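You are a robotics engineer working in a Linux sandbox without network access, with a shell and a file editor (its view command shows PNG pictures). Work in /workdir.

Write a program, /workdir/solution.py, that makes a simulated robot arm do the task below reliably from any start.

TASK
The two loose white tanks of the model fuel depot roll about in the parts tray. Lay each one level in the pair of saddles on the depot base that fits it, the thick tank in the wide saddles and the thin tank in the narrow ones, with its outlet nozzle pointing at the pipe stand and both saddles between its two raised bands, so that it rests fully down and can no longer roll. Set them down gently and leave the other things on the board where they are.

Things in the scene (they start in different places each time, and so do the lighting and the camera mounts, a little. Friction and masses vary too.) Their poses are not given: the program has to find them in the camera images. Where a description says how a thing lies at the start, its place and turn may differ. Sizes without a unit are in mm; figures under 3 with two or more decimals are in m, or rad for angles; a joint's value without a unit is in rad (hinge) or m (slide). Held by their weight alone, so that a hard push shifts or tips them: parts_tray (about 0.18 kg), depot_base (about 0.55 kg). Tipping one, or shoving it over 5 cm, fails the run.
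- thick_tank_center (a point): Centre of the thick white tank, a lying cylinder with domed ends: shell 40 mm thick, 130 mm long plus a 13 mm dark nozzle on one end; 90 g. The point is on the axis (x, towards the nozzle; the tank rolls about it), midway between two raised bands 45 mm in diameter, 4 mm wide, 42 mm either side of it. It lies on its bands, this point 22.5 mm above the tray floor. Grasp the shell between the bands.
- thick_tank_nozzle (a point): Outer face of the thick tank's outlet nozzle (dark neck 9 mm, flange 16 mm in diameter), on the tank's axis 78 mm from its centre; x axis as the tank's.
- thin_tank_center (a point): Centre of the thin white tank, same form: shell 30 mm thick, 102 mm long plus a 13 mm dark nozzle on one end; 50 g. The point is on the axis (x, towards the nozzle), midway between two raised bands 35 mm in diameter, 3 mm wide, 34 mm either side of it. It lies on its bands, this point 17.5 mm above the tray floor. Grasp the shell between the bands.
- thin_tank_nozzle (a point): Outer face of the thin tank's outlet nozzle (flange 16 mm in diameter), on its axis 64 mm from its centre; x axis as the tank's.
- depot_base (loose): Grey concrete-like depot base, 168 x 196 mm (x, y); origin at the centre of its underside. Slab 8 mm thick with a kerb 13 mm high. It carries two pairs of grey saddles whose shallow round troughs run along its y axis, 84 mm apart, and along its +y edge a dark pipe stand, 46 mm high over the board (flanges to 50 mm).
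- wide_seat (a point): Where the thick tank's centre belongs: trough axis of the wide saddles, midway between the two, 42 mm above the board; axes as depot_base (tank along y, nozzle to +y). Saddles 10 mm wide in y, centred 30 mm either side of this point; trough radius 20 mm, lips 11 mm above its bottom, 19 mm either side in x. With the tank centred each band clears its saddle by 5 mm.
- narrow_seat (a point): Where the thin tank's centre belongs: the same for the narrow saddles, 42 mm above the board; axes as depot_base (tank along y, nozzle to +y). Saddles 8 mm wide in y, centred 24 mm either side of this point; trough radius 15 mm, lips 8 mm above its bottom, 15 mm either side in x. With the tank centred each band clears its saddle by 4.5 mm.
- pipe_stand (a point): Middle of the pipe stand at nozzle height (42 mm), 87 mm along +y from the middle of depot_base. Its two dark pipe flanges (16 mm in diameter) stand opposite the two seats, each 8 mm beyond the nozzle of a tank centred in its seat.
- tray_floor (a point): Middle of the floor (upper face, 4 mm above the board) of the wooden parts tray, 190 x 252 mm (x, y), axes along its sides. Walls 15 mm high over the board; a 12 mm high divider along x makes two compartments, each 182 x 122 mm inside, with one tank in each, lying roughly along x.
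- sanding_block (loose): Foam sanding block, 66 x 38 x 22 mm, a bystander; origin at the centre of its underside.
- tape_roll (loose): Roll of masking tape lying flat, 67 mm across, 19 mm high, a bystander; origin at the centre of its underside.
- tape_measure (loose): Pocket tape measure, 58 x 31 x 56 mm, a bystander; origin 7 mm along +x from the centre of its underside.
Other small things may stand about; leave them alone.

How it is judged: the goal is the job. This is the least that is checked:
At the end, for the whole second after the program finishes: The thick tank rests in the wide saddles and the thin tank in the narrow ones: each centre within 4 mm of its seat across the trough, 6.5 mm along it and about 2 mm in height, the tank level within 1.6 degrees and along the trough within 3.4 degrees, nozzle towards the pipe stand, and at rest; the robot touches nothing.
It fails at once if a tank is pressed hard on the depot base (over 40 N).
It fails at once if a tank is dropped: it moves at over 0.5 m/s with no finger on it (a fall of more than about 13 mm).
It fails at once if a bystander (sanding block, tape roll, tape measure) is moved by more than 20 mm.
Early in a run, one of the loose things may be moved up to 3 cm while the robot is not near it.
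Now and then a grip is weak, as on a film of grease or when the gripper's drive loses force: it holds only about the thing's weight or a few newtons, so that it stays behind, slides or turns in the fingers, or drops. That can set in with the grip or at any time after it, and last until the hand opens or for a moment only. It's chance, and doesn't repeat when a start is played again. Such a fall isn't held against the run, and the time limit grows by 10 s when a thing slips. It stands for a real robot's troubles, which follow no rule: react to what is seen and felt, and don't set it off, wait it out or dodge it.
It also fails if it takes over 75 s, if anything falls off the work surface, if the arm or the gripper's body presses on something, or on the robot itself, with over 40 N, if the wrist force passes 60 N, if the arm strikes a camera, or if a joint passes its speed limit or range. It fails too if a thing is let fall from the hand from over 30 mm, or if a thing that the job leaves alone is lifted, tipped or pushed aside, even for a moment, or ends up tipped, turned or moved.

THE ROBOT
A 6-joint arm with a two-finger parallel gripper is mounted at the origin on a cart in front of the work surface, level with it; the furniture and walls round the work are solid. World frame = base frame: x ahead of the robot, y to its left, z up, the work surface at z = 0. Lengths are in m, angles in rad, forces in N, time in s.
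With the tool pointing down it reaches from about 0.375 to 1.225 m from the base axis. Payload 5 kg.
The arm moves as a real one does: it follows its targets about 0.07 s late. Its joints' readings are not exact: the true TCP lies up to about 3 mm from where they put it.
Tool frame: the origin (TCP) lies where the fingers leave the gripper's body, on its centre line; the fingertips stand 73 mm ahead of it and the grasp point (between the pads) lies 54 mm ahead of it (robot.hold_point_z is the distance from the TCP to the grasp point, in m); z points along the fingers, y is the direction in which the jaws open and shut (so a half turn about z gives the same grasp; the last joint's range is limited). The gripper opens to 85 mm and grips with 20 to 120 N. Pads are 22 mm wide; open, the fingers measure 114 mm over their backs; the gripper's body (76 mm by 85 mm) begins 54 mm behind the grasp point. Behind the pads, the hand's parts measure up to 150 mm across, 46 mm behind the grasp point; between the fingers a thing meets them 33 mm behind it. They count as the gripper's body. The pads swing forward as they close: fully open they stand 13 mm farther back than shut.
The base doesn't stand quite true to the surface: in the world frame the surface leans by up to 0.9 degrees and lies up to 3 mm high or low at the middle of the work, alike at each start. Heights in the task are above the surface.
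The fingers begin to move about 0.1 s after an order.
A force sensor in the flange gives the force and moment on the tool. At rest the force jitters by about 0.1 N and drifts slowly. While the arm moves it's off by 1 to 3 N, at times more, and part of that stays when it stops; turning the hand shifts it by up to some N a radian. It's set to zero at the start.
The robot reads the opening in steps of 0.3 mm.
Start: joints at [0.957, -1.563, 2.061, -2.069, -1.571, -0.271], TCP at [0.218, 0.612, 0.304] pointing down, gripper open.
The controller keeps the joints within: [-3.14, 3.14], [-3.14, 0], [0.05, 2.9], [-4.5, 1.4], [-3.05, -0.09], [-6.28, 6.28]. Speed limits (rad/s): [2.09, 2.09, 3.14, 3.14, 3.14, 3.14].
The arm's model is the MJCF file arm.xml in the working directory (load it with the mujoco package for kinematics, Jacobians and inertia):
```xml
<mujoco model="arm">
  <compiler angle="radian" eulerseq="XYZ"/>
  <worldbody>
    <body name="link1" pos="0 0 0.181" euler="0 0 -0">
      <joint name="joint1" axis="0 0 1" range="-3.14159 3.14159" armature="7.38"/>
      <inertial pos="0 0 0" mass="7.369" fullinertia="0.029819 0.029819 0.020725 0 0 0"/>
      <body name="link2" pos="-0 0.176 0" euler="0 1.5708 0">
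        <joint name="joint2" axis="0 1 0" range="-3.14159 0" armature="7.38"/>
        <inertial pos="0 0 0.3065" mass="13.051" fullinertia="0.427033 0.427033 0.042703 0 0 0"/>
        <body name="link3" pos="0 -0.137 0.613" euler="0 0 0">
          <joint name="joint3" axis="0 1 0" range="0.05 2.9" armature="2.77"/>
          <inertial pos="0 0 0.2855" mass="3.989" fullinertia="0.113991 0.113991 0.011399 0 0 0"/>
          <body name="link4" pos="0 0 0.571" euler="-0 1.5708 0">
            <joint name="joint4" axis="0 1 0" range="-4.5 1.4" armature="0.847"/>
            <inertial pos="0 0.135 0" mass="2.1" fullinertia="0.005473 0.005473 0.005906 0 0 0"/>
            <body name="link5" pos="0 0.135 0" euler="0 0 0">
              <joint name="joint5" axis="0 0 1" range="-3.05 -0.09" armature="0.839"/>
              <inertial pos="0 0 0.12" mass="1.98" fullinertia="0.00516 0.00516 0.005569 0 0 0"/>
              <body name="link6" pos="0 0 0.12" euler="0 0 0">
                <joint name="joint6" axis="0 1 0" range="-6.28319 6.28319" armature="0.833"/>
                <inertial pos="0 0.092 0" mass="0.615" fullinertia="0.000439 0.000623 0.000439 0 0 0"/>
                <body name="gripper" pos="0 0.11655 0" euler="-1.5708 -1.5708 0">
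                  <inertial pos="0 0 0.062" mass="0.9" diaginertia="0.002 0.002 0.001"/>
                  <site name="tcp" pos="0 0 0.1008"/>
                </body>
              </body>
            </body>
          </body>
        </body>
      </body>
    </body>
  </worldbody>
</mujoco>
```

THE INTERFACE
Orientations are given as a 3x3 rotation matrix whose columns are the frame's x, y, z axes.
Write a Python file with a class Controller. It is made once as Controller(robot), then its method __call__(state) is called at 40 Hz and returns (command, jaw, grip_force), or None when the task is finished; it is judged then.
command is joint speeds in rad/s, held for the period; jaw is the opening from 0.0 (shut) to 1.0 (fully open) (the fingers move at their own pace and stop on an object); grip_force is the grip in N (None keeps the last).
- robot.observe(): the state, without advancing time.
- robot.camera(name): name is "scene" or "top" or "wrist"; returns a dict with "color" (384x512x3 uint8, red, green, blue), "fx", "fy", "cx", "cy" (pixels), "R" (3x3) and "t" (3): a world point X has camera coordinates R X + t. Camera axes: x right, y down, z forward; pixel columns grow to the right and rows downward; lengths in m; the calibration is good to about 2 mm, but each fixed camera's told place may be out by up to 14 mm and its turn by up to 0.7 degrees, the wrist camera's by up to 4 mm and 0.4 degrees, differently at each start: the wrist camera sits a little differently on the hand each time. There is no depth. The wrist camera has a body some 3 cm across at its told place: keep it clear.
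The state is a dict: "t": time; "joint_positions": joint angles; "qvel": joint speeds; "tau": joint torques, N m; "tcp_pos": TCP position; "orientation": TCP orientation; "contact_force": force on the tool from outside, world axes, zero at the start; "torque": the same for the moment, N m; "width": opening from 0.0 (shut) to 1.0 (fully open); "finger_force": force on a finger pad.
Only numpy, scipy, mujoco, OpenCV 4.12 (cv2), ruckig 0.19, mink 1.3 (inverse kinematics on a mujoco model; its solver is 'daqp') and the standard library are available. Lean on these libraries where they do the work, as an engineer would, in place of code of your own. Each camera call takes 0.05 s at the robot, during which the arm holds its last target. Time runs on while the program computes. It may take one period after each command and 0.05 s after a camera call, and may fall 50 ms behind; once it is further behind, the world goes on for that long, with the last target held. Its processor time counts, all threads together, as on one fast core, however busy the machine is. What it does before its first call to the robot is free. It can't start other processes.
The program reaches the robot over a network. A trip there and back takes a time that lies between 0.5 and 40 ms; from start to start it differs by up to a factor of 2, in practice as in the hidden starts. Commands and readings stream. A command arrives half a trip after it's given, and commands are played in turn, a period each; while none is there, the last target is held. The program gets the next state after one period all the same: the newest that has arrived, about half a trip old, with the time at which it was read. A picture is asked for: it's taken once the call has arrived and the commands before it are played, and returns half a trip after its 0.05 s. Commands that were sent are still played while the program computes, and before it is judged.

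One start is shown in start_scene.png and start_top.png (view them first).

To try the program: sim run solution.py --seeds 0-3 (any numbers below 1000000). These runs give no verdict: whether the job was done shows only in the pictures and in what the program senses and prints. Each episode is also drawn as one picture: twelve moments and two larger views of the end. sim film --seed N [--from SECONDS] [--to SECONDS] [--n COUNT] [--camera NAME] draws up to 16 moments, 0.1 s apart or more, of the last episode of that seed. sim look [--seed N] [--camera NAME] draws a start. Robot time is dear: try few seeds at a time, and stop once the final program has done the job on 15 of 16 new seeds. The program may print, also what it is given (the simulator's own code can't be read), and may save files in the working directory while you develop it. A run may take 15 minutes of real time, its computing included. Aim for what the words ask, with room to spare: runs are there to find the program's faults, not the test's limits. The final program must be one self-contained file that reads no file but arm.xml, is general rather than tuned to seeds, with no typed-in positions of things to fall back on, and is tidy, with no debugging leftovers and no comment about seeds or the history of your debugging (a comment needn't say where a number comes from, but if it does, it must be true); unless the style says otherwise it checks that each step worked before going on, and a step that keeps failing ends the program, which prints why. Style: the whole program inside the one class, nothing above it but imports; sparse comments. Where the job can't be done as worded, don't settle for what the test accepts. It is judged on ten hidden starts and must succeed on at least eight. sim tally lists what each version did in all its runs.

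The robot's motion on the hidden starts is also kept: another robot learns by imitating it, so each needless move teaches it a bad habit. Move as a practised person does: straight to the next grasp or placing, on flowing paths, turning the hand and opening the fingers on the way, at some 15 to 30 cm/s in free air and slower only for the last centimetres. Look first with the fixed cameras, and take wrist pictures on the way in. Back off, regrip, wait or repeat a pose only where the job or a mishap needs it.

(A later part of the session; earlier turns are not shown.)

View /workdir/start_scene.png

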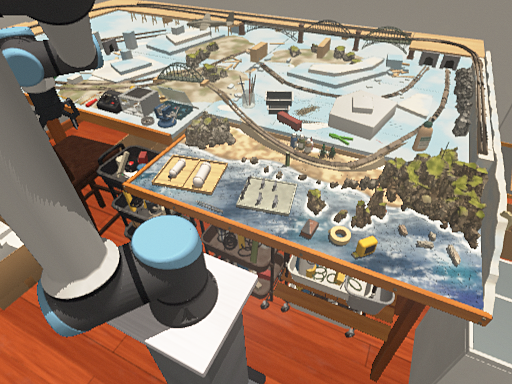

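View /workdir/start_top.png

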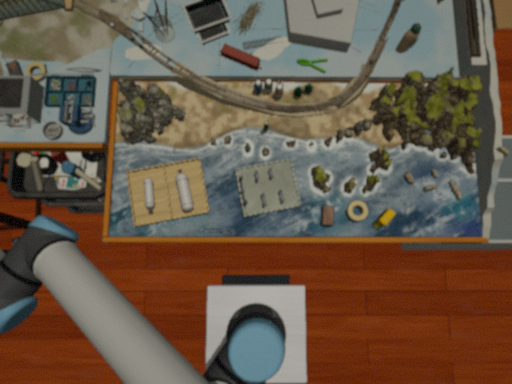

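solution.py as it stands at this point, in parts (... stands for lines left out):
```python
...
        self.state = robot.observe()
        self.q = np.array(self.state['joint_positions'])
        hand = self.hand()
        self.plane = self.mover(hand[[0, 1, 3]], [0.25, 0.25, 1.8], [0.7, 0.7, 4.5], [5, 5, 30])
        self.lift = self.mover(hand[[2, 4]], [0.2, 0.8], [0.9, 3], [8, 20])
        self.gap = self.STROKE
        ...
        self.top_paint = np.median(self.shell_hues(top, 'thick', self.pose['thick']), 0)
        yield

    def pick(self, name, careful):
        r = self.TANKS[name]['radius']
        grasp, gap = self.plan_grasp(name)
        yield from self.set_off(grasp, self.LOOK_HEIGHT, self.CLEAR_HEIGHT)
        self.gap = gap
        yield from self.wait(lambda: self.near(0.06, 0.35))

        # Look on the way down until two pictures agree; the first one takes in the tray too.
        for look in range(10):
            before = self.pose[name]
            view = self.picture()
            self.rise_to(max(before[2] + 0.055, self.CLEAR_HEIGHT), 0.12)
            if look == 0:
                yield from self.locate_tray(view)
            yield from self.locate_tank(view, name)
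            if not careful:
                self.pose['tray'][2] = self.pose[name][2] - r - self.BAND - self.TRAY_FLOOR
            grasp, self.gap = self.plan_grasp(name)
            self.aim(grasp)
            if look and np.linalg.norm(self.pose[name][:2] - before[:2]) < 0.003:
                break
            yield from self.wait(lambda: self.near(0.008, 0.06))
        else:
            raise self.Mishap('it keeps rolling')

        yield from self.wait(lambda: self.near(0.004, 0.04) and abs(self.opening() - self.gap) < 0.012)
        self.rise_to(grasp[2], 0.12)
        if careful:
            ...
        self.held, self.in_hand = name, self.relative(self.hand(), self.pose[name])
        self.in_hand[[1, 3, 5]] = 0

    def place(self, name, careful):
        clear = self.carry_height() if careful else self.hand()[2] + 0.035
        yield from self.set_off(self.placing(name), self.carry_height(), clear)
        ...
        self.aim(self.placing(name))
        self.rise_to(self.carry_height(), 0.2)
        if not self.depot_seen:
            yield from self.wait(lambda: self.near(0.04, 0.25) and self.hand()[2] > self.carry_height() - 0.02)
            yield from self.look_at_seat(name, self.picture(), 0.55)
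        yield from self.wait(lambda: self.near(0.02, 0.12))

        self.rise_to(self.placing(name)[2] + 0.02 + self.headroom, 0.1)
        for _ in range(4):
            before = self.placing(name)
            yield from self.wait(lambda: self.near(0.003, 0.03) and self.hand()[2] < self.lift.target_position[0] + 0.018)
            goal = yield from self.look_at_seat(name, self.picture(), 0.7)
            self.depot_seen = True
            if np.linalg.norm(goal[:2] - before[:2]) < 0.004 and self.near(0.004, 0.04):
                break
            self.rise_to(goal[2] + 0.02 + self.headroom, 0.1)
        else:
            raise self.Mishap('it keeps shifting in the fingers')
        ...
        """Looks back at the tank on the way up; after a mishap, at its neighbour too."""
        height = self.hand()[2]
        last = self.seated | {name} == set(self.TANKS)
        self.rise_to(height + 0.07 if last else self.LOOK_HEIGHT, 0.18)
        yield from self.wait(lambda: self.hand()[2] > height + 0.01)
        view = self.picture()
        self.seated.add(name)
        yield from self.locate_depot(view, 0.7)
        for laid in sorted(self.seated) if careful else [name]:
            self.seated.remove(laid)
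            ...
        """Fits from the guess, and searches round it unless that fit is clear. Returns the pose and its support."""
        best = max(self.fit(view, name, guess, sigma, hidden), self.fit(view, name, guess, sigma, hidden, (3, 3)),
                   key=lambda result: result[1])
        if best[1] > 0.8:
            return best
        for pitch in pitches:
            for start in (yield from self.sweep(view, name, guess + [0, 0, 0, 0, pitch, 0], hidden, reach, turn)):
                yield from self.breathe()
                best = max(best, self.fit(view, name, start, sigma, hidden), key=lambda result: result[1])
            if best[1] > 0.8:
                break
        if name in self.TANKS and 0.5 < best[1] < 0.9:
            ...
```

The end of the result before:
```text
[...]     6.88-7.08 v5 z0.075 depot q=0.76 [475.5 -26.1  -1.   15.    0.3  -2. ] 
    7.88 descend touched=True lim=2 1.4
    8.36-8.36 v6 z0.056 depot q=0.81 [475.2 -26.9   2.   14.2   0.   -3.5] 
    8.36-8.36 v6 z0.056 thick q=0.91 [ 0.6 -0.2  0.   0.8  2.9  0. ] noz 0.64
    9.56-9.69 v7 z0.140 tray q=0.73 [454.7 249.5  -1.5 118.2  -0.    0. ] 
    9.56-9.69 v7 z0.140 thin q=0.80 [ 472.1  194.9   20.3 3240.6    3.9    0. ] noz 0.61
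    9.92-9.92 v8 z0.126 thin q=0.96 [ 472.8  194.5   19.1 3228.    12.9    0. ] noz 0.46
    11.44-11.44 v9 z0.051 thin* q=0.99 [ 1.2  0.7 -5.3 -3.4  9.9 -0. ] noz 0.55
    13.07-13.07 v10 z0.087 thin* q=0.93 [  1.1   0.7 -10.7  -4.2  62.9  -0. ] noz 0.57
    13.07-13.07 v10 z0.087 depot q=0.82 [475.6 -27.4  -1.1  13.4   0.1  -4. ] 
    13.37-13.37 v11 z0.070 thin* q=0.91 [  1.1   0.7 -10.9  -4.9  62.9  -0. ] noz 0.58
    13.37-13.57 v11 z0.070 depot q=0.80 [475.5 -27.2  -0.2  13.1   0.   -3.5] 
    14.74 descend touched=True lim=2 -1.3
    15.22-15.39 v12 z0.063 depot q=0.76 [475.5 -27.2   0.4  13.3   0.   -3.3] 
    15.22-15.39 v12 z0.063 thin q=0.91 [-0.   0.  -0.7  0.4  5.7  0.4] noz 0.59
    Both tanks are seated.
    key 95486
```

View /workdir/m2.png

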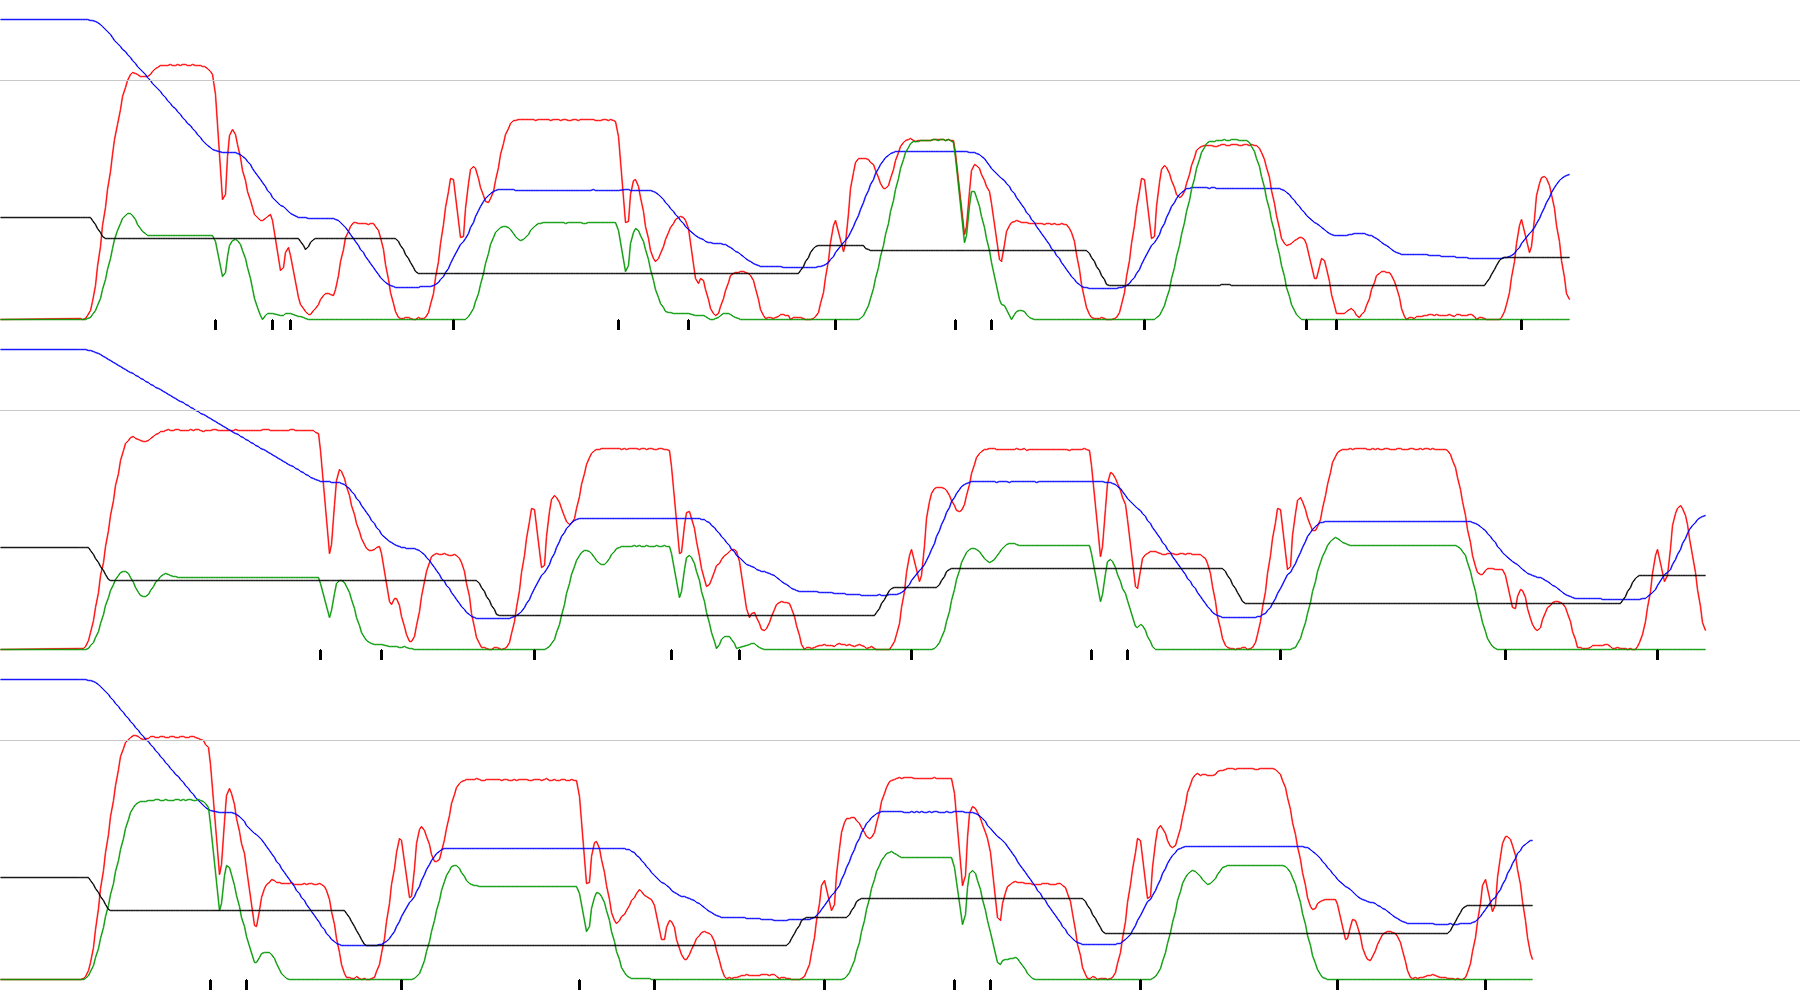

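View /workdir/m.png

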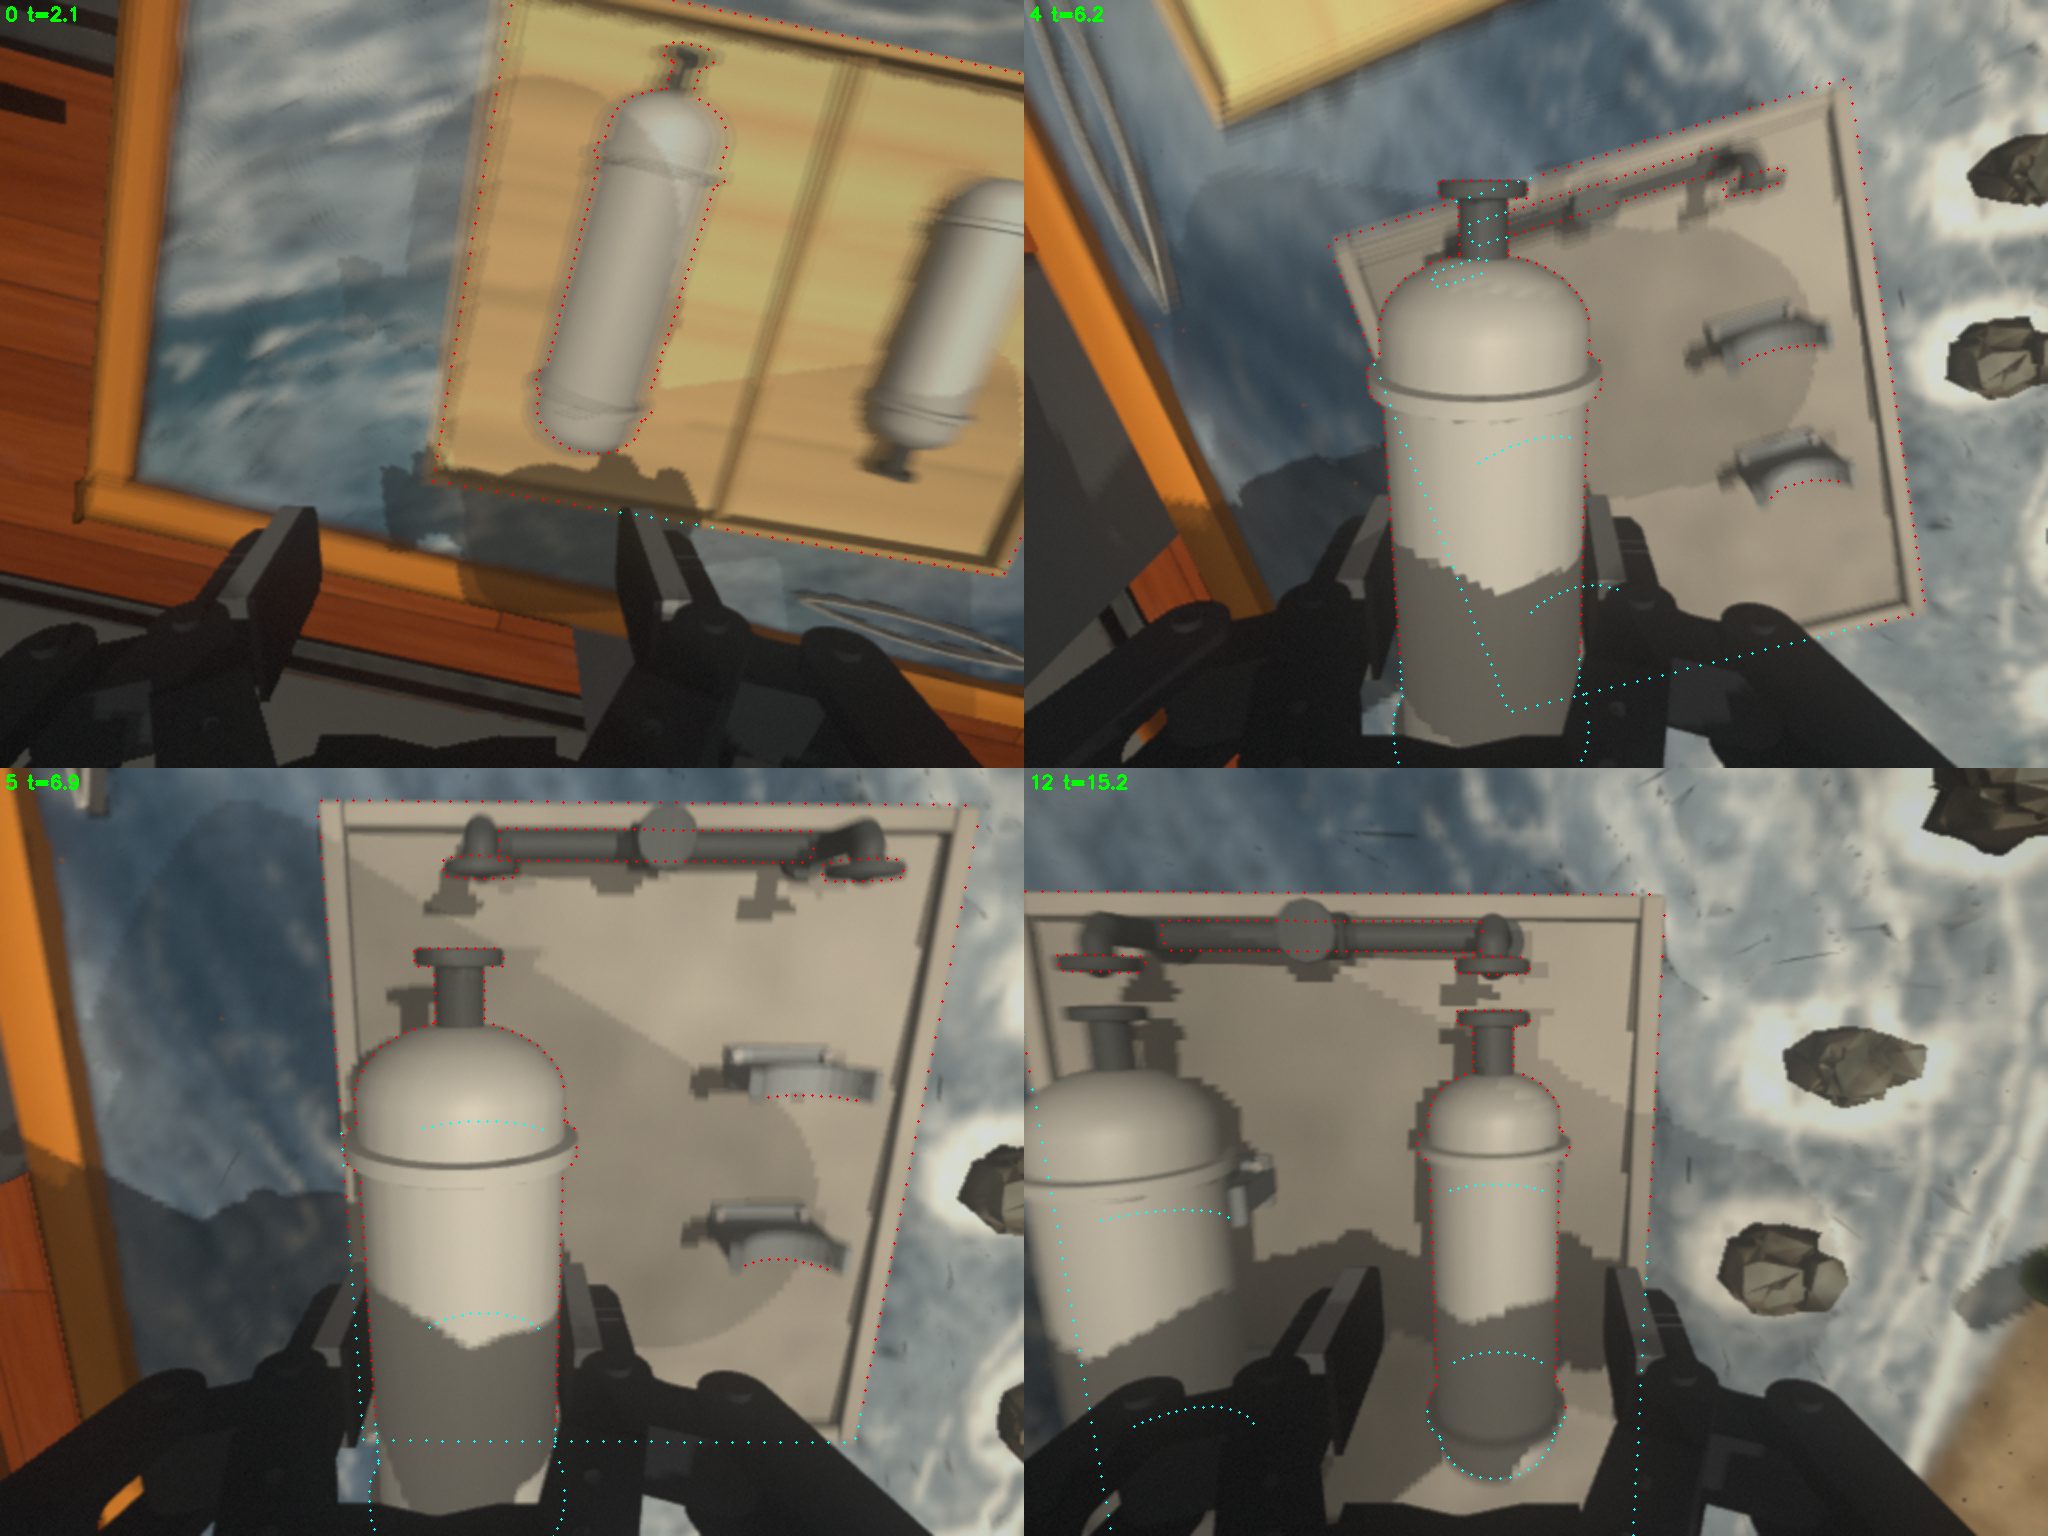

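```bash
cd /workdir; python - <<'E'
s=open('solution.py').read()
def rep(a,b):
    global s
    assert s.count(a)==1,(a,s.count(a)); s=s.replace(a,b)
def between(a,b,new):
    global s
    i=s.index(a); j=s.index(b,i); s=s[:i]+new+s[j:]
between("    def pick(self","        yield from self.wait(lambda: self.near(0.004, 0.04) and abs",'''    def pick(self, name, careful):
        r = self.TANKS[name]['radius']
        grasp, gap = self.plan_grasp(name)
        yield from self.set_off(grasp, self.LOOK_HEIGHT, self.CLEAR_HEIGHT)
        self.gap = gap
        yield from self.wait(lambda: self.near(0.06, 0.4))
        self.rise_to(max(self.pose[name][2] + 0.05, 0.08 if careful else 0.072), 0.1)
        if not self.tray_seen:
            yield from self.wait(lambda: self.near(0.035, 0.2))
            view = self.picture()
            yield from self.locate_tray(view)
            yield from self.look_at_tank(name, view, careful)

        for _ in range(10):
            yield from self.wait(lambda: self.near(0.005, 0.05))
            before, view = self.pose[name], self.picture()
            grasp = yield from self.look_at_tank(name, view, careful)
            if np.linalg.norm(self.pose[name][:2] - before[:2]) < (0.002 if careful else 0.012):
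                break
            yield from self.locate_tray(view)
        else:
            raise self.Mishap('it keeps rolling')

''')
rep("    def place(self",'''    def look_at_tank(self, name, view, careful):
        yield from self.locate_tank(view, name)
        if not careful:
            self.pose['tray'][2] = self.pose[name][2] - self.TANKS[name]['radius'] - self.BAND - self.TRAY_FLOOR
        grasp, self.gap = self.plan_grasp(name)
        self.aim(grasp)
        return grasp

    def place(self''')
rep("self.near(0.04, 0.25) and self.hand()","self.near(0.03, 0.2) and self.hand()")
rep("self.placing(name)[2] + 0.02 + self.headroom","self.placing(name)[2] + 0.015 + self.headroom")
rep("goal[2] + 0.02 + self.headroom","goal[2] + 0.015 + self.headroom")
rep("self.lift.target_position[0] + 0.018)","self.lift.target_position[0] + 0.024)")
rep("self.picture(), 0.7)","self.picture(), 0.68)"); rep("self.locate_depot(view, 0.7)","self.locate_depot(view, 0.68)")
rep("""        if best[1] > 0.8:
            return best""","""        if best[1] > (0.72 if name == 'depot' else 0.8):
            return best""")
rep("[0.25, 0.25, 1.8]","[0.24, 0.24, 1.8]")
rep("height + 0.07 if last","height + 0.06 if last")
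open('solution.py','w').write(s)
E
cat solution.py; awk 'length>120{print FILENAME": "FNR}' solution.py
```

```text
import time

import cv2
import mujoco
import numpy as np
import ruckig


class Controller:
    """Lays the two tanks in their saddles.

    A pose is (x, y, z, yaw, pitch, roll). The hand's pose is that of its grasp
    point, with z up and x towards the wrist camera. The job is a generator that
    sets goals and yields once a period, so the arm moves on while it looks.
    """

    TANKS = {
        'thick': dict(radius=0.020, half=0.065, band_at=0.042, band_width=0.004,
                      seat=(-0.042, -0.008), saddle_at=0.030, saddle_width=0.010, lip=0.011),
        'thin': dict(radius=0.015, half=0.051, band_at=0.034, band_width=0.003,
                     seat=(0.042, 0.006), saddle_at=0.024, saddle_width=0.008, lip=0.008),
    }
    BAND = 0.0025
    SEAT_Z = 0.042
    TRAY_FLOOR = 0.004
    DT = 0.025
    STROKE = 0.085
    GRIP = 25.0
    JOINT_SPEED = 0.8 * np.array([2.09, 2.09, 3.14, 3.14, 3.14, 3.14])
    LOOK_HEIGHT = 0.14
    CLEAR_HEIGHT = 0.085
    CARRY_CLEARANCE = 0.085
    GOOD_FIT = 0.6
    ATTEMPTS = 5
    TIME_LIMIT = 72.0

    class Mishap(Exception):
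        """A step did not work and may be tried again."""

    def __init__(self, robot):
        self.model = mujoco.MjModel.from_xml_path('arm.xml')
        self.data = mujoco.MjData(self.model)
        self.shapes = {name: self.tank_shape(tank) for name, tank in self.TANKS.items()}
        self.shapes['depot'] = self.depot_shape()
        self.shapes['tray'] = [self.lattice([-0.095, 0.095], [-0.126, 0.126], [0, 0.015])]
        self.robot = robot
        self.state = robot.observe()
        self.q = np.array(self.state['joint_positions'])
        hand = self.hand()
        self.plane = self.mover(hand[[0, 1, 3]], [0.24, 0.24, 1.8], [0.7, 0.7, 4.5], [5, 5, 30])
        self.lift = self.mover(hand[[2, 4]], [0.2, 0.8], [0.9, 3], [8, 20])
        self.gap = self.STROKE
        self.forces = []
        self.pose = {}
        self.seated = set()
        self.lost = set()
        self.period_start = 0.0
        self.headroom = 0.0
        self.held = None
        self.in_hand = None
        self.mount = None
        self.first_top = self.top_paint = self.paint = None
        self.tray_seen = self.depot_seen = False
        self.job = self.run()

    def __call__(self, state):
        self.state, self.period_start = state, time.process_time()
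        self.forces.append(state['contact_force'][2])
        if state['t'] > self.TIME_LIMIT:
            print('Stopped: out of time.')
            return None
        if next(self.job, 'done') == 'done':
            return None
        return self.joint_speeds(), min(self.gap / self.STROKE, 1.0), self.GRIP

    # ---- the job

    def run(self):
        yield from self.survey()
        order = sorted(self.TANKS, key=lambda name: np.linalg.norm(self.pose[name][:2] - self.hand()[:2]))
        attempts = dict.fromkeys(order, 0)
        while len(self.seated) < len(order):
            name = self.held or next(n for n in order if n not in self.seated)
            attempts[name] += 1
            try:
                if name in self.lost:
                    yield from self.search(name)
                    if self.in_seat(name):
                        self.seated.add(name)
                        continue
                careful = attempts[name] > 1
                if not self.held:
                    yield from self.pick(name, careful)
                yield from self.place(name, careful)
                yield from self.check_seated(name, careful)
            except self.Mishap as mishap:
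                print(f"{self.state['t']:.1f} s, {name} tank: {mishap}")
                self.halt()
            if attempts[name] >= self.ATTEMPTS and name not in self.seated:
                print(f'Stopped: the {name} tank is not seated after {self.ATTEMPTS} attempts.')
                return
        yield from self.wait(self.still)
        print('Both tanks are seated.')

    def survey(self):
        """Rough places from the top camera, and the wrist camera's told place on the hand."""
        self.mount = self.relative(self.camera_pose(self.robot.camera('wrist')), self.hand())
        top = self.first_top = self.robot.camera('top')
        top['hidden'] = self.cover(top, [])
        self.pose['tray'], self.pose['depot'] = self.find_tray_and_depot(top)
        self.find_tanks_in_tray(top)
        self.top_paint = np.median(self.shell_hues(top, 'thick', self.pose['thick']), 0)
        yield

    def pick(self, name, careful):
        r = self.TANKS[name]['radius']
        grasp, gap = self.plan_grasp(name)
        yield from self.set_off(grasp, self.LOOK_HEIGHT, self.CLEAR_HEIGHT)
        self.gap = gap
        yield from self.wait(lambda: self.near(0.06, 0.4))
        self.rise_to(max(self.pose[name][2] + 0.05, 0.08 if careful else 0.072), 0.1)
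        if not self.tray_seen:
            yield from self.wait(lambda: self.near(0.035, 0.2))
            view = self.picture()
            yield from self.locate_tray(view)
            yield from self.look_at_tank(name, view, careful)

        for _ in range(10):
            yield from self.wait(lambda: self.near(0.005, 0.05))
            before, view = self.pose[name], self.picture()
            grasp = yield from self.look_at_tank(name, view, careful)
            if np.linalg.norm(self.pose[name][:2] - before[:2]) < (0.002 if careful else 0.012):
                break
            yield from self.locate_tray(view)
        else:
            raise self.Mishap('it keeps rolling')

        yield from self.wait(lambda: self.near(0.004, 0.04) and abs(self.opening() - self.gap) < 0.012)
        self.rise_to(grasp[2], 0.12)
        if careful:
            yield from self.wait(lambda: self.height() < grasp[2] + 0.035)
            self.rise_to(grasp[2], 0.02)
        touched = yield from self.descend(lambda: self.hand()[2] < grasp[2] + (0.001 if careful else 0.005), 6)
        if touched and self.hand()[2] > grasp[2] + 0.007:
            raise self.Mishap('a finger met something on the way down')
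        self.gap = 0.0
        yield from self.wait(lambda: not self.grip_weak() and self.opening() < 2 * r + 0.003, 0.8)
        if abs(self.opening() - 2 * r) > 0.004:
            self.gap = gap
            yield from self.wait(lambda: self.opening() > gap - 0.004, 1.0)
            raise self.Mishap('the fingers did not close on the shell')
        self.held, self.in_hand = name, self.relative(self.hand(), self.pose[name])
        self.in_hand[[1, 3, 5]] = 0

    def look_at_tank(self, name, view, careful):
        yield from self.locate_tank(view, name)
        if not careful:
            self.pose['tray'][2] = self.pose[name][2] - self.TANKS[name]['radius'] - self.BAND - self.TRAY_FLOOR
        grasp, self.gap = self.plan_grasp(name)
        self.aim(grasp)
        return grasp

    def place(self, name, careful):
        clear = self.carry_height() if careful else self.hand()[2] + 0.035
        yield from self.set_off(self.placing(name), self.carry_height(), clear)
        yield from self.locate_held(self.picture())
        self.aim(self.placing(name))
        self.rise_to(self.carry_height(), 0.2)
        if not self.depot_seen:
            yield from self.wait(lambda: self.near(0.03, 0.2) and self.hand()[2] > self.carry_height() - 0.02)
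            yield from self.look_at_seat(name, self.picture(), 0.55)
        yield from self.wait(lambda: self.near(0.02, 0.12))

        self.rise_to(self.placing(name)[2] + 0.015 + self.headroom, 0.1)
        for _ in range(4):
            before = self.placing(name)
            yield from self.wait(lambda: self.near(0.003, 0.03) and self.hand()[2] < self.lift.target_position[0] + 0.024)
            goal = yield from self.look_at_seat(name, self.picture(), 0.68)
            self.depot_seen = True
            if np.linalg.norm(goal[:2] - before[:2]) < 0.004 and self.near(0.004, 0.04):
                break
            self.rise_to(goal[2] + 0.015 + self.headroom, 0.1)
        else:
            raise self.Mishap('it keeps shifting in the fingers')

        # Creep for the last millimetres, or from where the grip falters and the tank may have slid.
        self.rise_to(goal[2] + 0.002, 0.06)
        if not (yield from self.descend(lambda: self.height() < goal[2] + 0.0028 or self.grip_weak(), 5)):
            self.rise_to(goal[2] - 0.005, 0.006)
            yield from self.descend(self.still, 2)
        if self.hand()[2] > goal[2] + 0.007:
            raise self.Mishap('it met something above the saddles')
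        self.pose[name] = self.compose(self.hand(), self.in_hand)
        self.held, self.gap = None, 2 * self.TANKS[name]['radius'] + 0.022
        yield from self.wait(lambda: self.opening() > self.gap - 0.012, 1.5)

    def look_at_seat(self, name, view, least):
        """Aims anew from the held tank and the depot, seen in one picture so that the camera's errors cancel."""
        yield from self.locate_held(view)
        if not (yield from self.locate_depot(view, least)):
            self.headroom = min(self.headroom + 0.03, 0.09)
            raise self.Mishap('the depot cannot be made out')
        goal = self.placing(name)
        change = self.relative(view['hand'], goal)
        if self.height() < self.carry_height() - 0.02 and (np.hypot(*change[:2]) > 0.015 or abs(change[3]) > 0.15):
            raise self.Mishap('the seat is too far off to correct this low')
        self.aim(goal)
        return goal

    def check_seated(self, name, careful):
        """Looks back at the tank on the way up; after a mishap, at its neighbour too."""
        height = self.hand()[2]
        last = self.seated | {name} == set(self.TANKS)
        self.rise_to(height + 0.06 if last else self.LOOK_HEIGHT, 0.18)
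        yield from self.wait(lambda: self.hand()[2] > height + 0.01)
        view = self.picture()
        self.seated.add(name)
        yield from self.locate_depot(view, 0.68)
        for laid in sorted(self.seated) if careful else [name]:
            self.seated.remove(laid)
            yield from self.locate_tank(view, laid)
            if not self.in_seat(laid):
                raise self.Mishap(f'the {laid} tank is not down in its saddles')
            self.seated.add(laid)

    def in_seat(self, name):
        error = self.relative(self.seat(name), self.pose[name])
        return (np.abs(error[:5]) < [0.004, 0.003, 0.005, 0.05, 0.05]).all()

    def search(self, name):
        """Looks for a lost tank from above its last known place, then where the top camera sees something new."""
        self.gap = self.STROKE
        for spot, height in self.search_spots(name):
            yield from self.set_off(np.r_[spot[:3], self.plane.current_position[2], 0, 0], height, self.CLEAR_HEIGHT)
            yield from self.wait(self.still)
            if (yield from self.spot_tank(self.picture(), name, spot, height + 0.05)):
                self.lost.discard(name)
                return
        raise self.Mishap('it cannot be found')

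    def search_spots(self, name):
        yield self.pose[name], 0.16
        yield self.pose[name], 0.3
        top = self.robot.camera('top')
        change = np.abs(self.log_colour(top) - self.log_colour(self.first_top)).max(2)
        image = self.whiteness(top, self.top_paint) * np.clip(change / 0.2, 0, 1)
        middle = (self.pose['tray'] + self.pose['depot']) / 2
        hints = self.find_tank(top, image, name, middle, 0.45, np.radians(np.arange(0, 180, 10)), 15)
        for hint in [p for p in hints if abs(p[0] - middle[0]) < 0.2][:3]:
            yield hint, 0.22

    # ---- where the hand should go

    def seat(self, name):
        return self.compose(self.pose['depot'], np.array([*self.TANKS[name]['seat'], self.SEAT_Z, np.pi / 2, 0, 0]))

    def placing(self, name):
        """The hand's pose that lays the tank, as it now sits in the fingers, in its seat."""
        seat = self.seat(name)
        hand = self.pose_of(np.zeros(3), self.rotation(seat) @ self.rotation(self.in_hand).T)
        hand[4:] = np.clip(hand[4], -0.6, 0.6), 0
        hand[:3] = seat[:3] - self.to_world(hand, self.in_hand[:3])
        return hand

    def carry_height(self):
        lowest = self.to_world(self.in_hand, np.concatenate(self.shapes[self.held]))[:, 2].min()
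        return self.pose['depot'][2] + self.CARRY_CLEARANCE + self.headroom - lowest

    def obstacles(self, name):
        """Points on the tops of the things that a finger could land on."""
        def rim(hx, hy, z):
            side = np.linspace(-1, 1, 60)
            return np.r_[self.lattice(hx * side, [-hy, hy], [z]), self.lattice([-hx, hx], hy * side, [z])]

        tray = np.r_[rim(0.093, 0.124, 0.015), rim(0.093, 0.001, 0.012)]
        depot = [rim(0.082, 0.096, 0.013), rim(0.048, 0.007, 0.05) + [0, 0.085, 0]]
        for t in self.TANKS.values():
            top = rim(t['radius'] + 0.002, t['saddle_width'] / 2, self.SEAT_Z - t['radius'] + t['lip'])
            depot += [top + [t['seat'][0], t['seat'][1] + y, 0] for y in (-t['saddle_at'], t['saddle_at'])]
        other, t = next(item for item in self.TANKS.items() if item[0] != name)
        tank = self.lathe([(x, t['radius']) for x in np.linspace(-t['half'], t['half'] + 0.013, 20)])
        return np.r_[self.to_world(self.pose['tray'], tray), self.to_world(self.pose['depot'], np.concatenate(depot)),
                     self.to_world(self.pose[other], tank)]

    def plan_grasp(self, name):
        """The grasp nearest the tank's middle whose fingers clear the things round it, and its opening."""
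        r = self.TANKS[name]['radius']
        axis = self.pose[name] * [1, 1, 1, 1, abs(self.pose[name][4]) > 0.06, 0]
        x, y, z = self.to_local(axis, self.obstacles(name)).T
        options = []
        for along, extra, play in self.lattice([0, -0.006, 0.006, -0.014, 0.014], [0, 0.003, 0.006], [0.014, 0.009, 0.005]):
            above = 0.0225 - r + extra
            under = (abs(x - along) < 0.014) & (abs(y) > r - 0.002) & (abs(y) < r + play + 0.014)
            clash = max(0, z[under].max(initial=-1) + 0.003 - (above - 0.018))
            options.append((5 * clash + 0.5 * abs(along) + extra - 0.4 * play, along, above, play))
        _, along, above, play = min(options)
        return np.r_[self.to_world(axis, [along, 0, above]), axis[3:]], 2 * (r + play)

    # ---- motion

    def mover(self, position, speed, acceleration, jerk):
        mover = ruckig.InputParameter(len(position))
        mover.current_position = mover.target_position = list(position)
        mover.max_velocity, mover.max_acceleration, mover.max_jerk = speed, acceleration, jerk
        return mover

    def trajectory(self, mover):
        solver, path = ruckig.Ruckig(mover.degrees_of_freedom), ruckig.Trajectory(mover.degrees_of_freedom)
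        try:
            mover.synchronization = ruckig.Synchronization.Phase
            solver.calculate(mover, path)
        except ruckig.RuckigError:
            mover.synchronization = ruckig.Synchronization.No
            solver.calculate(mover, path)
< truncated lines 315-671 >
..., -1] / lengths[i, None])[keep])
        return np.concatenate(points), np.concatenate(normals)

    def trough_rims(self, eye):
        """The rim of each saddle's trough on the side away from the eye."""
        rims = []
        for tank in self.TANKS.values():
            r = tank['radius']
            a = np.linspace(-1, 1, 9) * np.arccos(1 - tank['lip'] / r)
            x, middle = tank['seat']
            for y in (middle - tank['saddle_at'], middle + tank['saddle_at']):
                y += np.sign(y - eye[1]) * tank['saddle_width'] / 2
                rims.append(np.c_[x + r * np.sin(a), np.full_like(a, y), self.SEAT_Z - r * np.cos(a)])
        return rims

    @staticmethod
    def sample(image, uv, outside=0):
        uv = uv.astype(np.float32)
        method = cv2.INTER_NEAREST if image.dtype == np.uint8 else cv2.INTER_LINEAR
        return cv2.remap(image, uv, None, method, borderMode=cv2.BORDER_CONSTANT, borderValue=outside)

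    def strength(self, edges, uv, normals):
        """Edge strength across the normals at uv[point, trial]."""
        J = self.sample(edges, uv)
        x, y = normals.astype(np.float32).T[:, :, None]
        return np.sqrt(np.maximum(J[..., 0] * x * x + 2 * J[..., 1] * x * y + J[..., 2] * y * y, 0))

    def sweep(self, view, name, pose, hidden, reach, turn):
        """Grid search in x, y and yaw for the three places where the outline meets most edges."""
        field = self.edge_field(self.edges(view, name), hidden, 2.0)
        steps = np.arange(-reach, reach + 1e-6, 0.004)
        shifts = self.lattice(steps, steps, [0]).astype(np.float32)
        trials, scores = [], []
        for yaw in np.arange(-turn, turn + 1e-6, 0.05):
            yield from self.breathe()
            trial = pose + [0, 0, 0, yaw, 0, 0]
            points, normals = self.outline(view, name, trial, 9)
            uv = self.project(view, self.to_world(trial, points)[:, None] + shifts)
            nx, ny = normals.T
            scores.append(np.einsum('psk,kp->s', self.sample(field, uv), [nx * nx - ny * ny, 2 * nx * ny]) / len(points))
            trials.append(trial)
        score, turned, found = np.max(scores, 0), np.argmax(scores, 0), []
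        for _ in range(3):
            i = score.argmax()
            found.append(trials[turned[i]] + np.r_[shifts[i], 0, 0, 0])
            score[np.linalg.norm(shifts - shifts[i], axis=1) < 0.005] = -1
        return found

    def fit(self, view, name, start, sigma, hidden, reaches=(9, 6, 4, 3)):
        """Pulls the outline on to the nearest edges. Returns the pose and the share of outline that found one."""
        pose, sigma = start.copy(), np.asarray(sigma)
        for reach in reaches:
            points, normals = self.outline(view, name, pose, 4)
            uv = self.project(view, self.to_world(pose, points))
            seen = self.sample(hidden, uv[:, None], 1)[:, 0] == 0
            if seen.sum() < max(25, 0.25 * len(seen)):
                return pose, 0.0
            points, normals, uv = points[seen], normals[seen], uv[seen]
            offsets = np.arange(-reach, reach + 0.1, 0.5)
            profile = self.strength(self.edges(view, name), uv[:, None] + offsets[:, None] * normals[:, None], normals)
            crest = (profile[:, 1:-1] >= profile[:, :-2]) & (profile[:, 1:-1] >= profile[:, 2:])
            merit = profile / (profile + 0.015) * (1 - 0.5 * (offsets / reach) ** 2)
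            peak = (merit[:, 1:-1] * crest).argmax(1) + 1
            left, top, right = (profile[np.arange(len(peak)), peak + k] for k in (-1, 0, 1))
            shift = offsets[peak] + np.clip(0.25 * (right - left) / np.maximum(2 * top - left - right, 1e-6), -1, 1)
            trust = crest.any(1) * top ** 2 / (top ** 2 + 0.006 ** 2)
            J = np.stack([((self.project(view, self.to_world(pose + 1e-5 * e, points)) - uv) * normals).sum(1)
                          for e in np.eye(6)], 1) / 1e-5
            step = np.zeros(6)
            for width in (reach, reach / 2, reach / 3, reach / 4):
                weight = 0.3 * trust / (1 + ((shift - J @ step) / width) ** 2) ** 2
                step = np.linalg.solve((J.T * weight) @ J + np.diag(sigma ** -2),
                                       (J.T * weight) @ shift + (start - pose) / sigma ** 2)
            pose = pose + step
        return pose, float(np.mean((np.abs(shift - J @ step) < 1.2) & (trust > 0.3)))

    # ---- coarse search in a plan view

    def plan_view(self, view, image, corner, size, height, pixel):
        """The image laid on a level plane at that height; columns run along x, rows along y."""
        rows, columns = np.arange(0, size[1], pixel), np.arange(0, size[0], pixel)
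        cells = self.lattice(rows, columns, [0])[:, [1, 0, 2]] + [*corner, height]
        return self.sample(image, self.project(view, cells).reshape(len(rows), -1, 2))

    @staticmethod
    def log_colour(view):
        return np.log(cv2.GaussianBlur(view['color'].astype(np.float32), (0, 0), 0.5) + 4)

    def match(self, layers, kernels, yaws, half, pixel):
        """Best summed correlation of the layers with a turned template, and its yaw, at each cell."""
        axis = np.arange(-int(half / pixel), int(half / pixel) + 1) * pixel
        u, v = np.meshgrid(axis, axis)
        scores = []
        for yaw in yaws:
            x, y = u * np.cos(yaw) + v * np.sin(yaw), v * np.cos(yaw) - u * np.sin(yaw)

            def box(cx, cy, hx, hy):
                return np.clip((hx - abs(x - cx)) / pixel + 0.5, 0, 1) * np.clip((hy - abs(y - cy)) / pixel + 0.5, 0, 1)

            scores.append(sum(cv2.filter2D(layer.astype(np.float32), -1, kernel.astype(np.float32))
                              for layer, kernel in zip(layers, kernels(box))))
        return np.max(scores, 0), yaws[np.argmax(scores, 0)]

    @staticmethod
    def contrast(plus, minus):
        return plus / plus.sum() - minus / minus.sum()

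    @staticmethod
    def peaks(score, yaw, corner, height, pixel, count=1, border=0.0):
        """Poses of the best cells, some 3 cm apart and that far from the plan's border."""
        n = int(border / pixel)
        allowed = np.zeros(score.shape, np.uint8)
        allowed[n:len(score) - n, n:score.shape[1] - n] = 1
        poses = []
        for _ in range(count):
            column, row = cv2.minMaxLoc(score, allowed)[3]
            poses.append(np.array([corner[0] + column * pixel, corner[1] + row * pixel, height, yaw[row, column], 0, 0]))
            cv2.circle(allowed, (column, row), int(0.03 / pixel), 0, -1)
        return poses

    def find_tray_and_depot(self, view):
        """Searches the arm's reach for a yellow rectangle and a plain grey one with dark fittings."""
        corner, pixel = (0.25, -0.6), 0.004
        plan = self.plan_view(view, self.log_colour(view), corner, (0.6, 1.3), 0.012, pixel)
        red, blue, light = plan[..., 0] - plan[..., 1], plan[..., 2] - plan[..., :2].mean(2), plan.mean(2)

        def tray(box):
            floor, tanks = box(0, 0, 0.095, 0.126), box(0, 0.063, 0.075, 0.04) + box(0, -0.063, 0.075, 0.04)
            return [self.contrast(floor - tanks, box(0, 0, 0.111, 0.142) - floor)
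                    + 0.3 * self.contrast(floor - tanks, tanks)]

        def depot(box):
            fittings, _, rim, plain = self.depot_templates(box, 0.016)
            return [0.5 * fittings, 0.5 * rim, -plain]

        wood = np.clip(-blue, 0, 0.4) * (red < 0.35)
        dark = np.clip(cv2.medianBlur(light, 5) - light, -0.1, 0.25) + 2 * np.clip(blue - cv2.medianBlur(blue, 5), -0.06, 0.06)
        bluish = np.clip(blue - red, -0.1, 0.2)
        busy = np.abs(light - cv2.blur(light, (7, 7))) + np.clip(np.abs(blue) - 0.2, 0, 0.2)
        found = (self.match([wood], tray, np.radians(np.arange(-90, 90, 6)), 0.18, pixel),
                 self.match([dark, bluish, busy], depot, np.radians(np.arange(-180, 180, 6)), 0.15, pixel))
        tray_pose, depot_pose = (self.peaks(*f, corner, 0, pixel)[0] for f in found)
        return tray_pose, self.orient_depot(view, depot_pose)

    def depot_templates(self, box, margin):
        """Contrast of the fittings with the slab, of the pipe alone and of a margin round the slab; the bare slab."""
        slab, pipe = box(0, 0, 0.084, 0.098), box(0, 0.087, 0.05, 0.005)
        saddles = sum(box(t['seat'][0], t['seat'][1] + y, t['radius'], t['saddle_width'] / 2)
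                      for t in self.TANKS.values() for y in (-t['saddle_at'], t['saddle_at']))
        plain = np.clip(box(0, 0, 0.076, 0.09) - saddles - pipe, 0, 1)
        return (self.contrast(saddles, plain) + self.contrast(pipe, plain), self.contrast(pipe, plain),
                self.contrast(box(0, 0, 0.084 + margin, 0.098 + margin) - slab, slab), plain / plain.sum())

    def orient_depot(self, view, pose):
        """A finer match against the slab's own hue, which settles the end that the pipe stand is at."""
        corner, pixel = pose[:2] - 0.16, 0.002
        plan = self.plan_view(view, self.log_colour(view), corner, (0.32, 0.32), 0.02, pixel)
        light = plan.mean(2)
        hues = cv2.GaussianBlur(plan - light[..., None], (0, 0), 1)
        hues -= np.median(hues[45:115, 45:115], (0, 1))
        layers = [np.clip(hues[..., 2], -0.01, 0.04), -0.1 * light, np.minimum(np.linalg.norm(hues, axis=2), 0.06)]
        yaws = pose[3] + self.lattice([0, np.pi], np.arange(-2, 3) * 0.04).sum(1)
        found = self.match(layers, lambda box: self.depot_templates(box, 0.01)[:3], yaws, 0.135, pixel)
        return self.peaks(*found, corner, 0, pixel, border=0.14)[0]

    def find_tank(self, view, image, name, centre, reach, yaws, count=1):
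        """The likeliest poses round the centre for a bar of high values in the image, nozzle at its dark end."""
        tank, pixel = self.TANKS[name], 0.003
        r, half = tank['radius'], tank['half']
        corner, height = centre[:2] - reach - 0.09, centre[2] + r + self.BAND
        plan = self.plan_view(view, image, corner, [2 * reach + 0.18] * 2, height, pixel)

        def bar(box):
            body = box(0, 0, half - 0.003, r - 0.001)
            sides = box(0, 0, half + 0.008, r + 0.008) - box(0, 0, half + 0.001, r + 0.001)
            ends = box(0, 0, half + 0.011, r) - box(0, 0, half + 0.001, r)
            return [self.contrast(body, sides) + 0.3 * self.contrast(body, ends)]

        poses = self.peaks(*self.match([plan], bar, yaws, 0.09, pixel), corner, height, pixel, count, 0.09)
        return [max(pose, pose + [0, 0, 0, np.pi, 0, 0], key=lambda p: self.nozzle_contrast(view, name, p))
                for pose in poses]

    def find_outline(self, view, name, centre, reach):
        """The likeliest poses for the tank's outline in a wrist picture, on the level plane through the centre."""
        tank, pixel = self.TANKS[name], 0.002
        r, half = tank['radius'], tank['half']
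        corner = centre[:2] - reach
        colours, hidden, paint = (self.plan_view(view, image, corner, [2 * reach] * 2, centre[2], pixel) for image in (
            cv2.blur(view['color'], (3, 3)), 1 - view['hidden'], self.likeness(self.hues(view['color']), self.paint)))
        field = self.edge_field(self.edge_tensor(colours, 0.1), 1 - cv2.erode(hidden, np.ones((5, 5), np.uint8)), 1.0)

        def silhouette(box):
            shell = np.max([box(0, 0, half - 0.7 * r * (1 - np.sin(a)), r * np.cos(a)) for a in np.linspace(0, 1.3, 6)], 0)
            solid = np.max([shell, box(half, 0, 0.012, 0.0045), box(half + 0.0115, 0, 0.002, 0.008)], 0)
            gy, gx = np.gradient(cv2.GaussianBlur(solid, (0, 0), 0.7))
            norm = np.hypot(gx, gy).sum() * (np.hypot(gx, gy) + 1e-6)
            return [(gx * gx - gy * gy) / norm, 2 * gx * gy / norm, 0.1 * shell / shell.sum()]

        found = self.match([*cv2.split(field), paint], silhouette, np.radians(np.arange(0, 360, 6)), 0.085, pixel)
        return self.peaks(*found, corner, centre[2], pixel, 3)

    def find_tanks_in_tray(self, view):
        """One tank lies in each compartment; the thick one leaves less wood in a footprint of its size."""
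        colour, tray = self.log_colour(view), self.pose['tray']
        pale, white = colour[..., 2] - colour[..., :2].mean(2), 1.3 * colour.min(2) - colour.max(2)
        footprint = self.lattice(np.linspace(-0.06, 0.06, 40), np.linspace(-0.02, 0.02, 15), [0])

        def find(name, y):
            floor = self.to_world(tray, [0, y, self.TRAY_FLOOR])
            return self.find_tank(view, white, name, floor, 0.045, tray[3] + np.arange(-6, 7) * 0.1)[0]

        def filled(y):
            return self.sample(pale, self.project(view, self.to_world(find('thick', y), footprint))[:, None]).mean()

        y = max(-0.063, 0.063, key=filled)
        self.pose['thick'], self.pose['thin'] = find('thick', y), find('thin', -y)

    # ---- a tank's colours

    @staticmethod
    def hues(colours):
        colours = np.log(colours + np.float32(4))
        return colours - colours.mean(-1, keepdims=True)

    @staticmethod
    def likeness(hues, paint):
        """1 for the paint's hue and while that is unknown, falling off to 0."""
        if paint is None:
            return np.ones(hues.shape[:-1], np.float32)
        return np.exp(-0.5 * np.sum((hues - paint) ** 2, -1) / 0.05 ** 2)

    def whiteness(self, view, paint):
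        colours = cv2.blur(view['color'].astype(np.float32), (3, 3))
        return np.minimum(2 * self.likeness(self.hues(colours), paint), 1) * colours.mean(2) / 255

    def shell_hues(self, view, name, pose):
        """Hues along the tank's shell, where it is in sight."""
        tank = self.TANKS[name]
        cells = self.lattice(np.linspace(-0.85, 0.85, 20) * tank['half'], np.linspace(-0.6, 0.6, 5) * tank['radius'], [0])
        uv = self.project(view, self.to_world(pose, cells))[:, None]
        return self.hues(self.sample(view['color'], uv)[self.sample(view['hidden'], uv, 1) == 0])

    def painted_share(self, view, name, pose):
        hues = self.shell_hues(view, name, pose)
        return self.likeness(hues, self.paint).mean() if len(hues) > 40 else 0.0

    def looks_like_tank(self, view, name, pose, support):
        painted = support > 0.9 or self.painted_share(view, name, pose) > 0.4
        return painted and self.nozzle_contrast(view, name, pose) > 0.09

    def nozzle_contrast(self, view, name, pose):
        """How much darker than both its flanks the picture is where the nozzle should be."""
        cells = self.lattice(self.TANKS[name]['half'] + np.linspace(0, 0.016, 9), np.linspace(-0.018, 0.018, 19), [0])
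        uv = self.project(view, self.to_world(pose, cells)).reshape(9, 19, 2)
        red = np.log(self.sample(view['color'][..., 0].astype(np.float32), uv) + 4)
        return np.maximum((np.minimum(red[:, :7], red[:, 12:]) - red[:, 6:13]).max(1), 0).mean()
solution.py: 177
solution.py: 291
solution.py: 431
solution.py: 490
solution.py: 710
solution.py: 787
solution.py: 807
solution.py: 863
solution.py: 909
```

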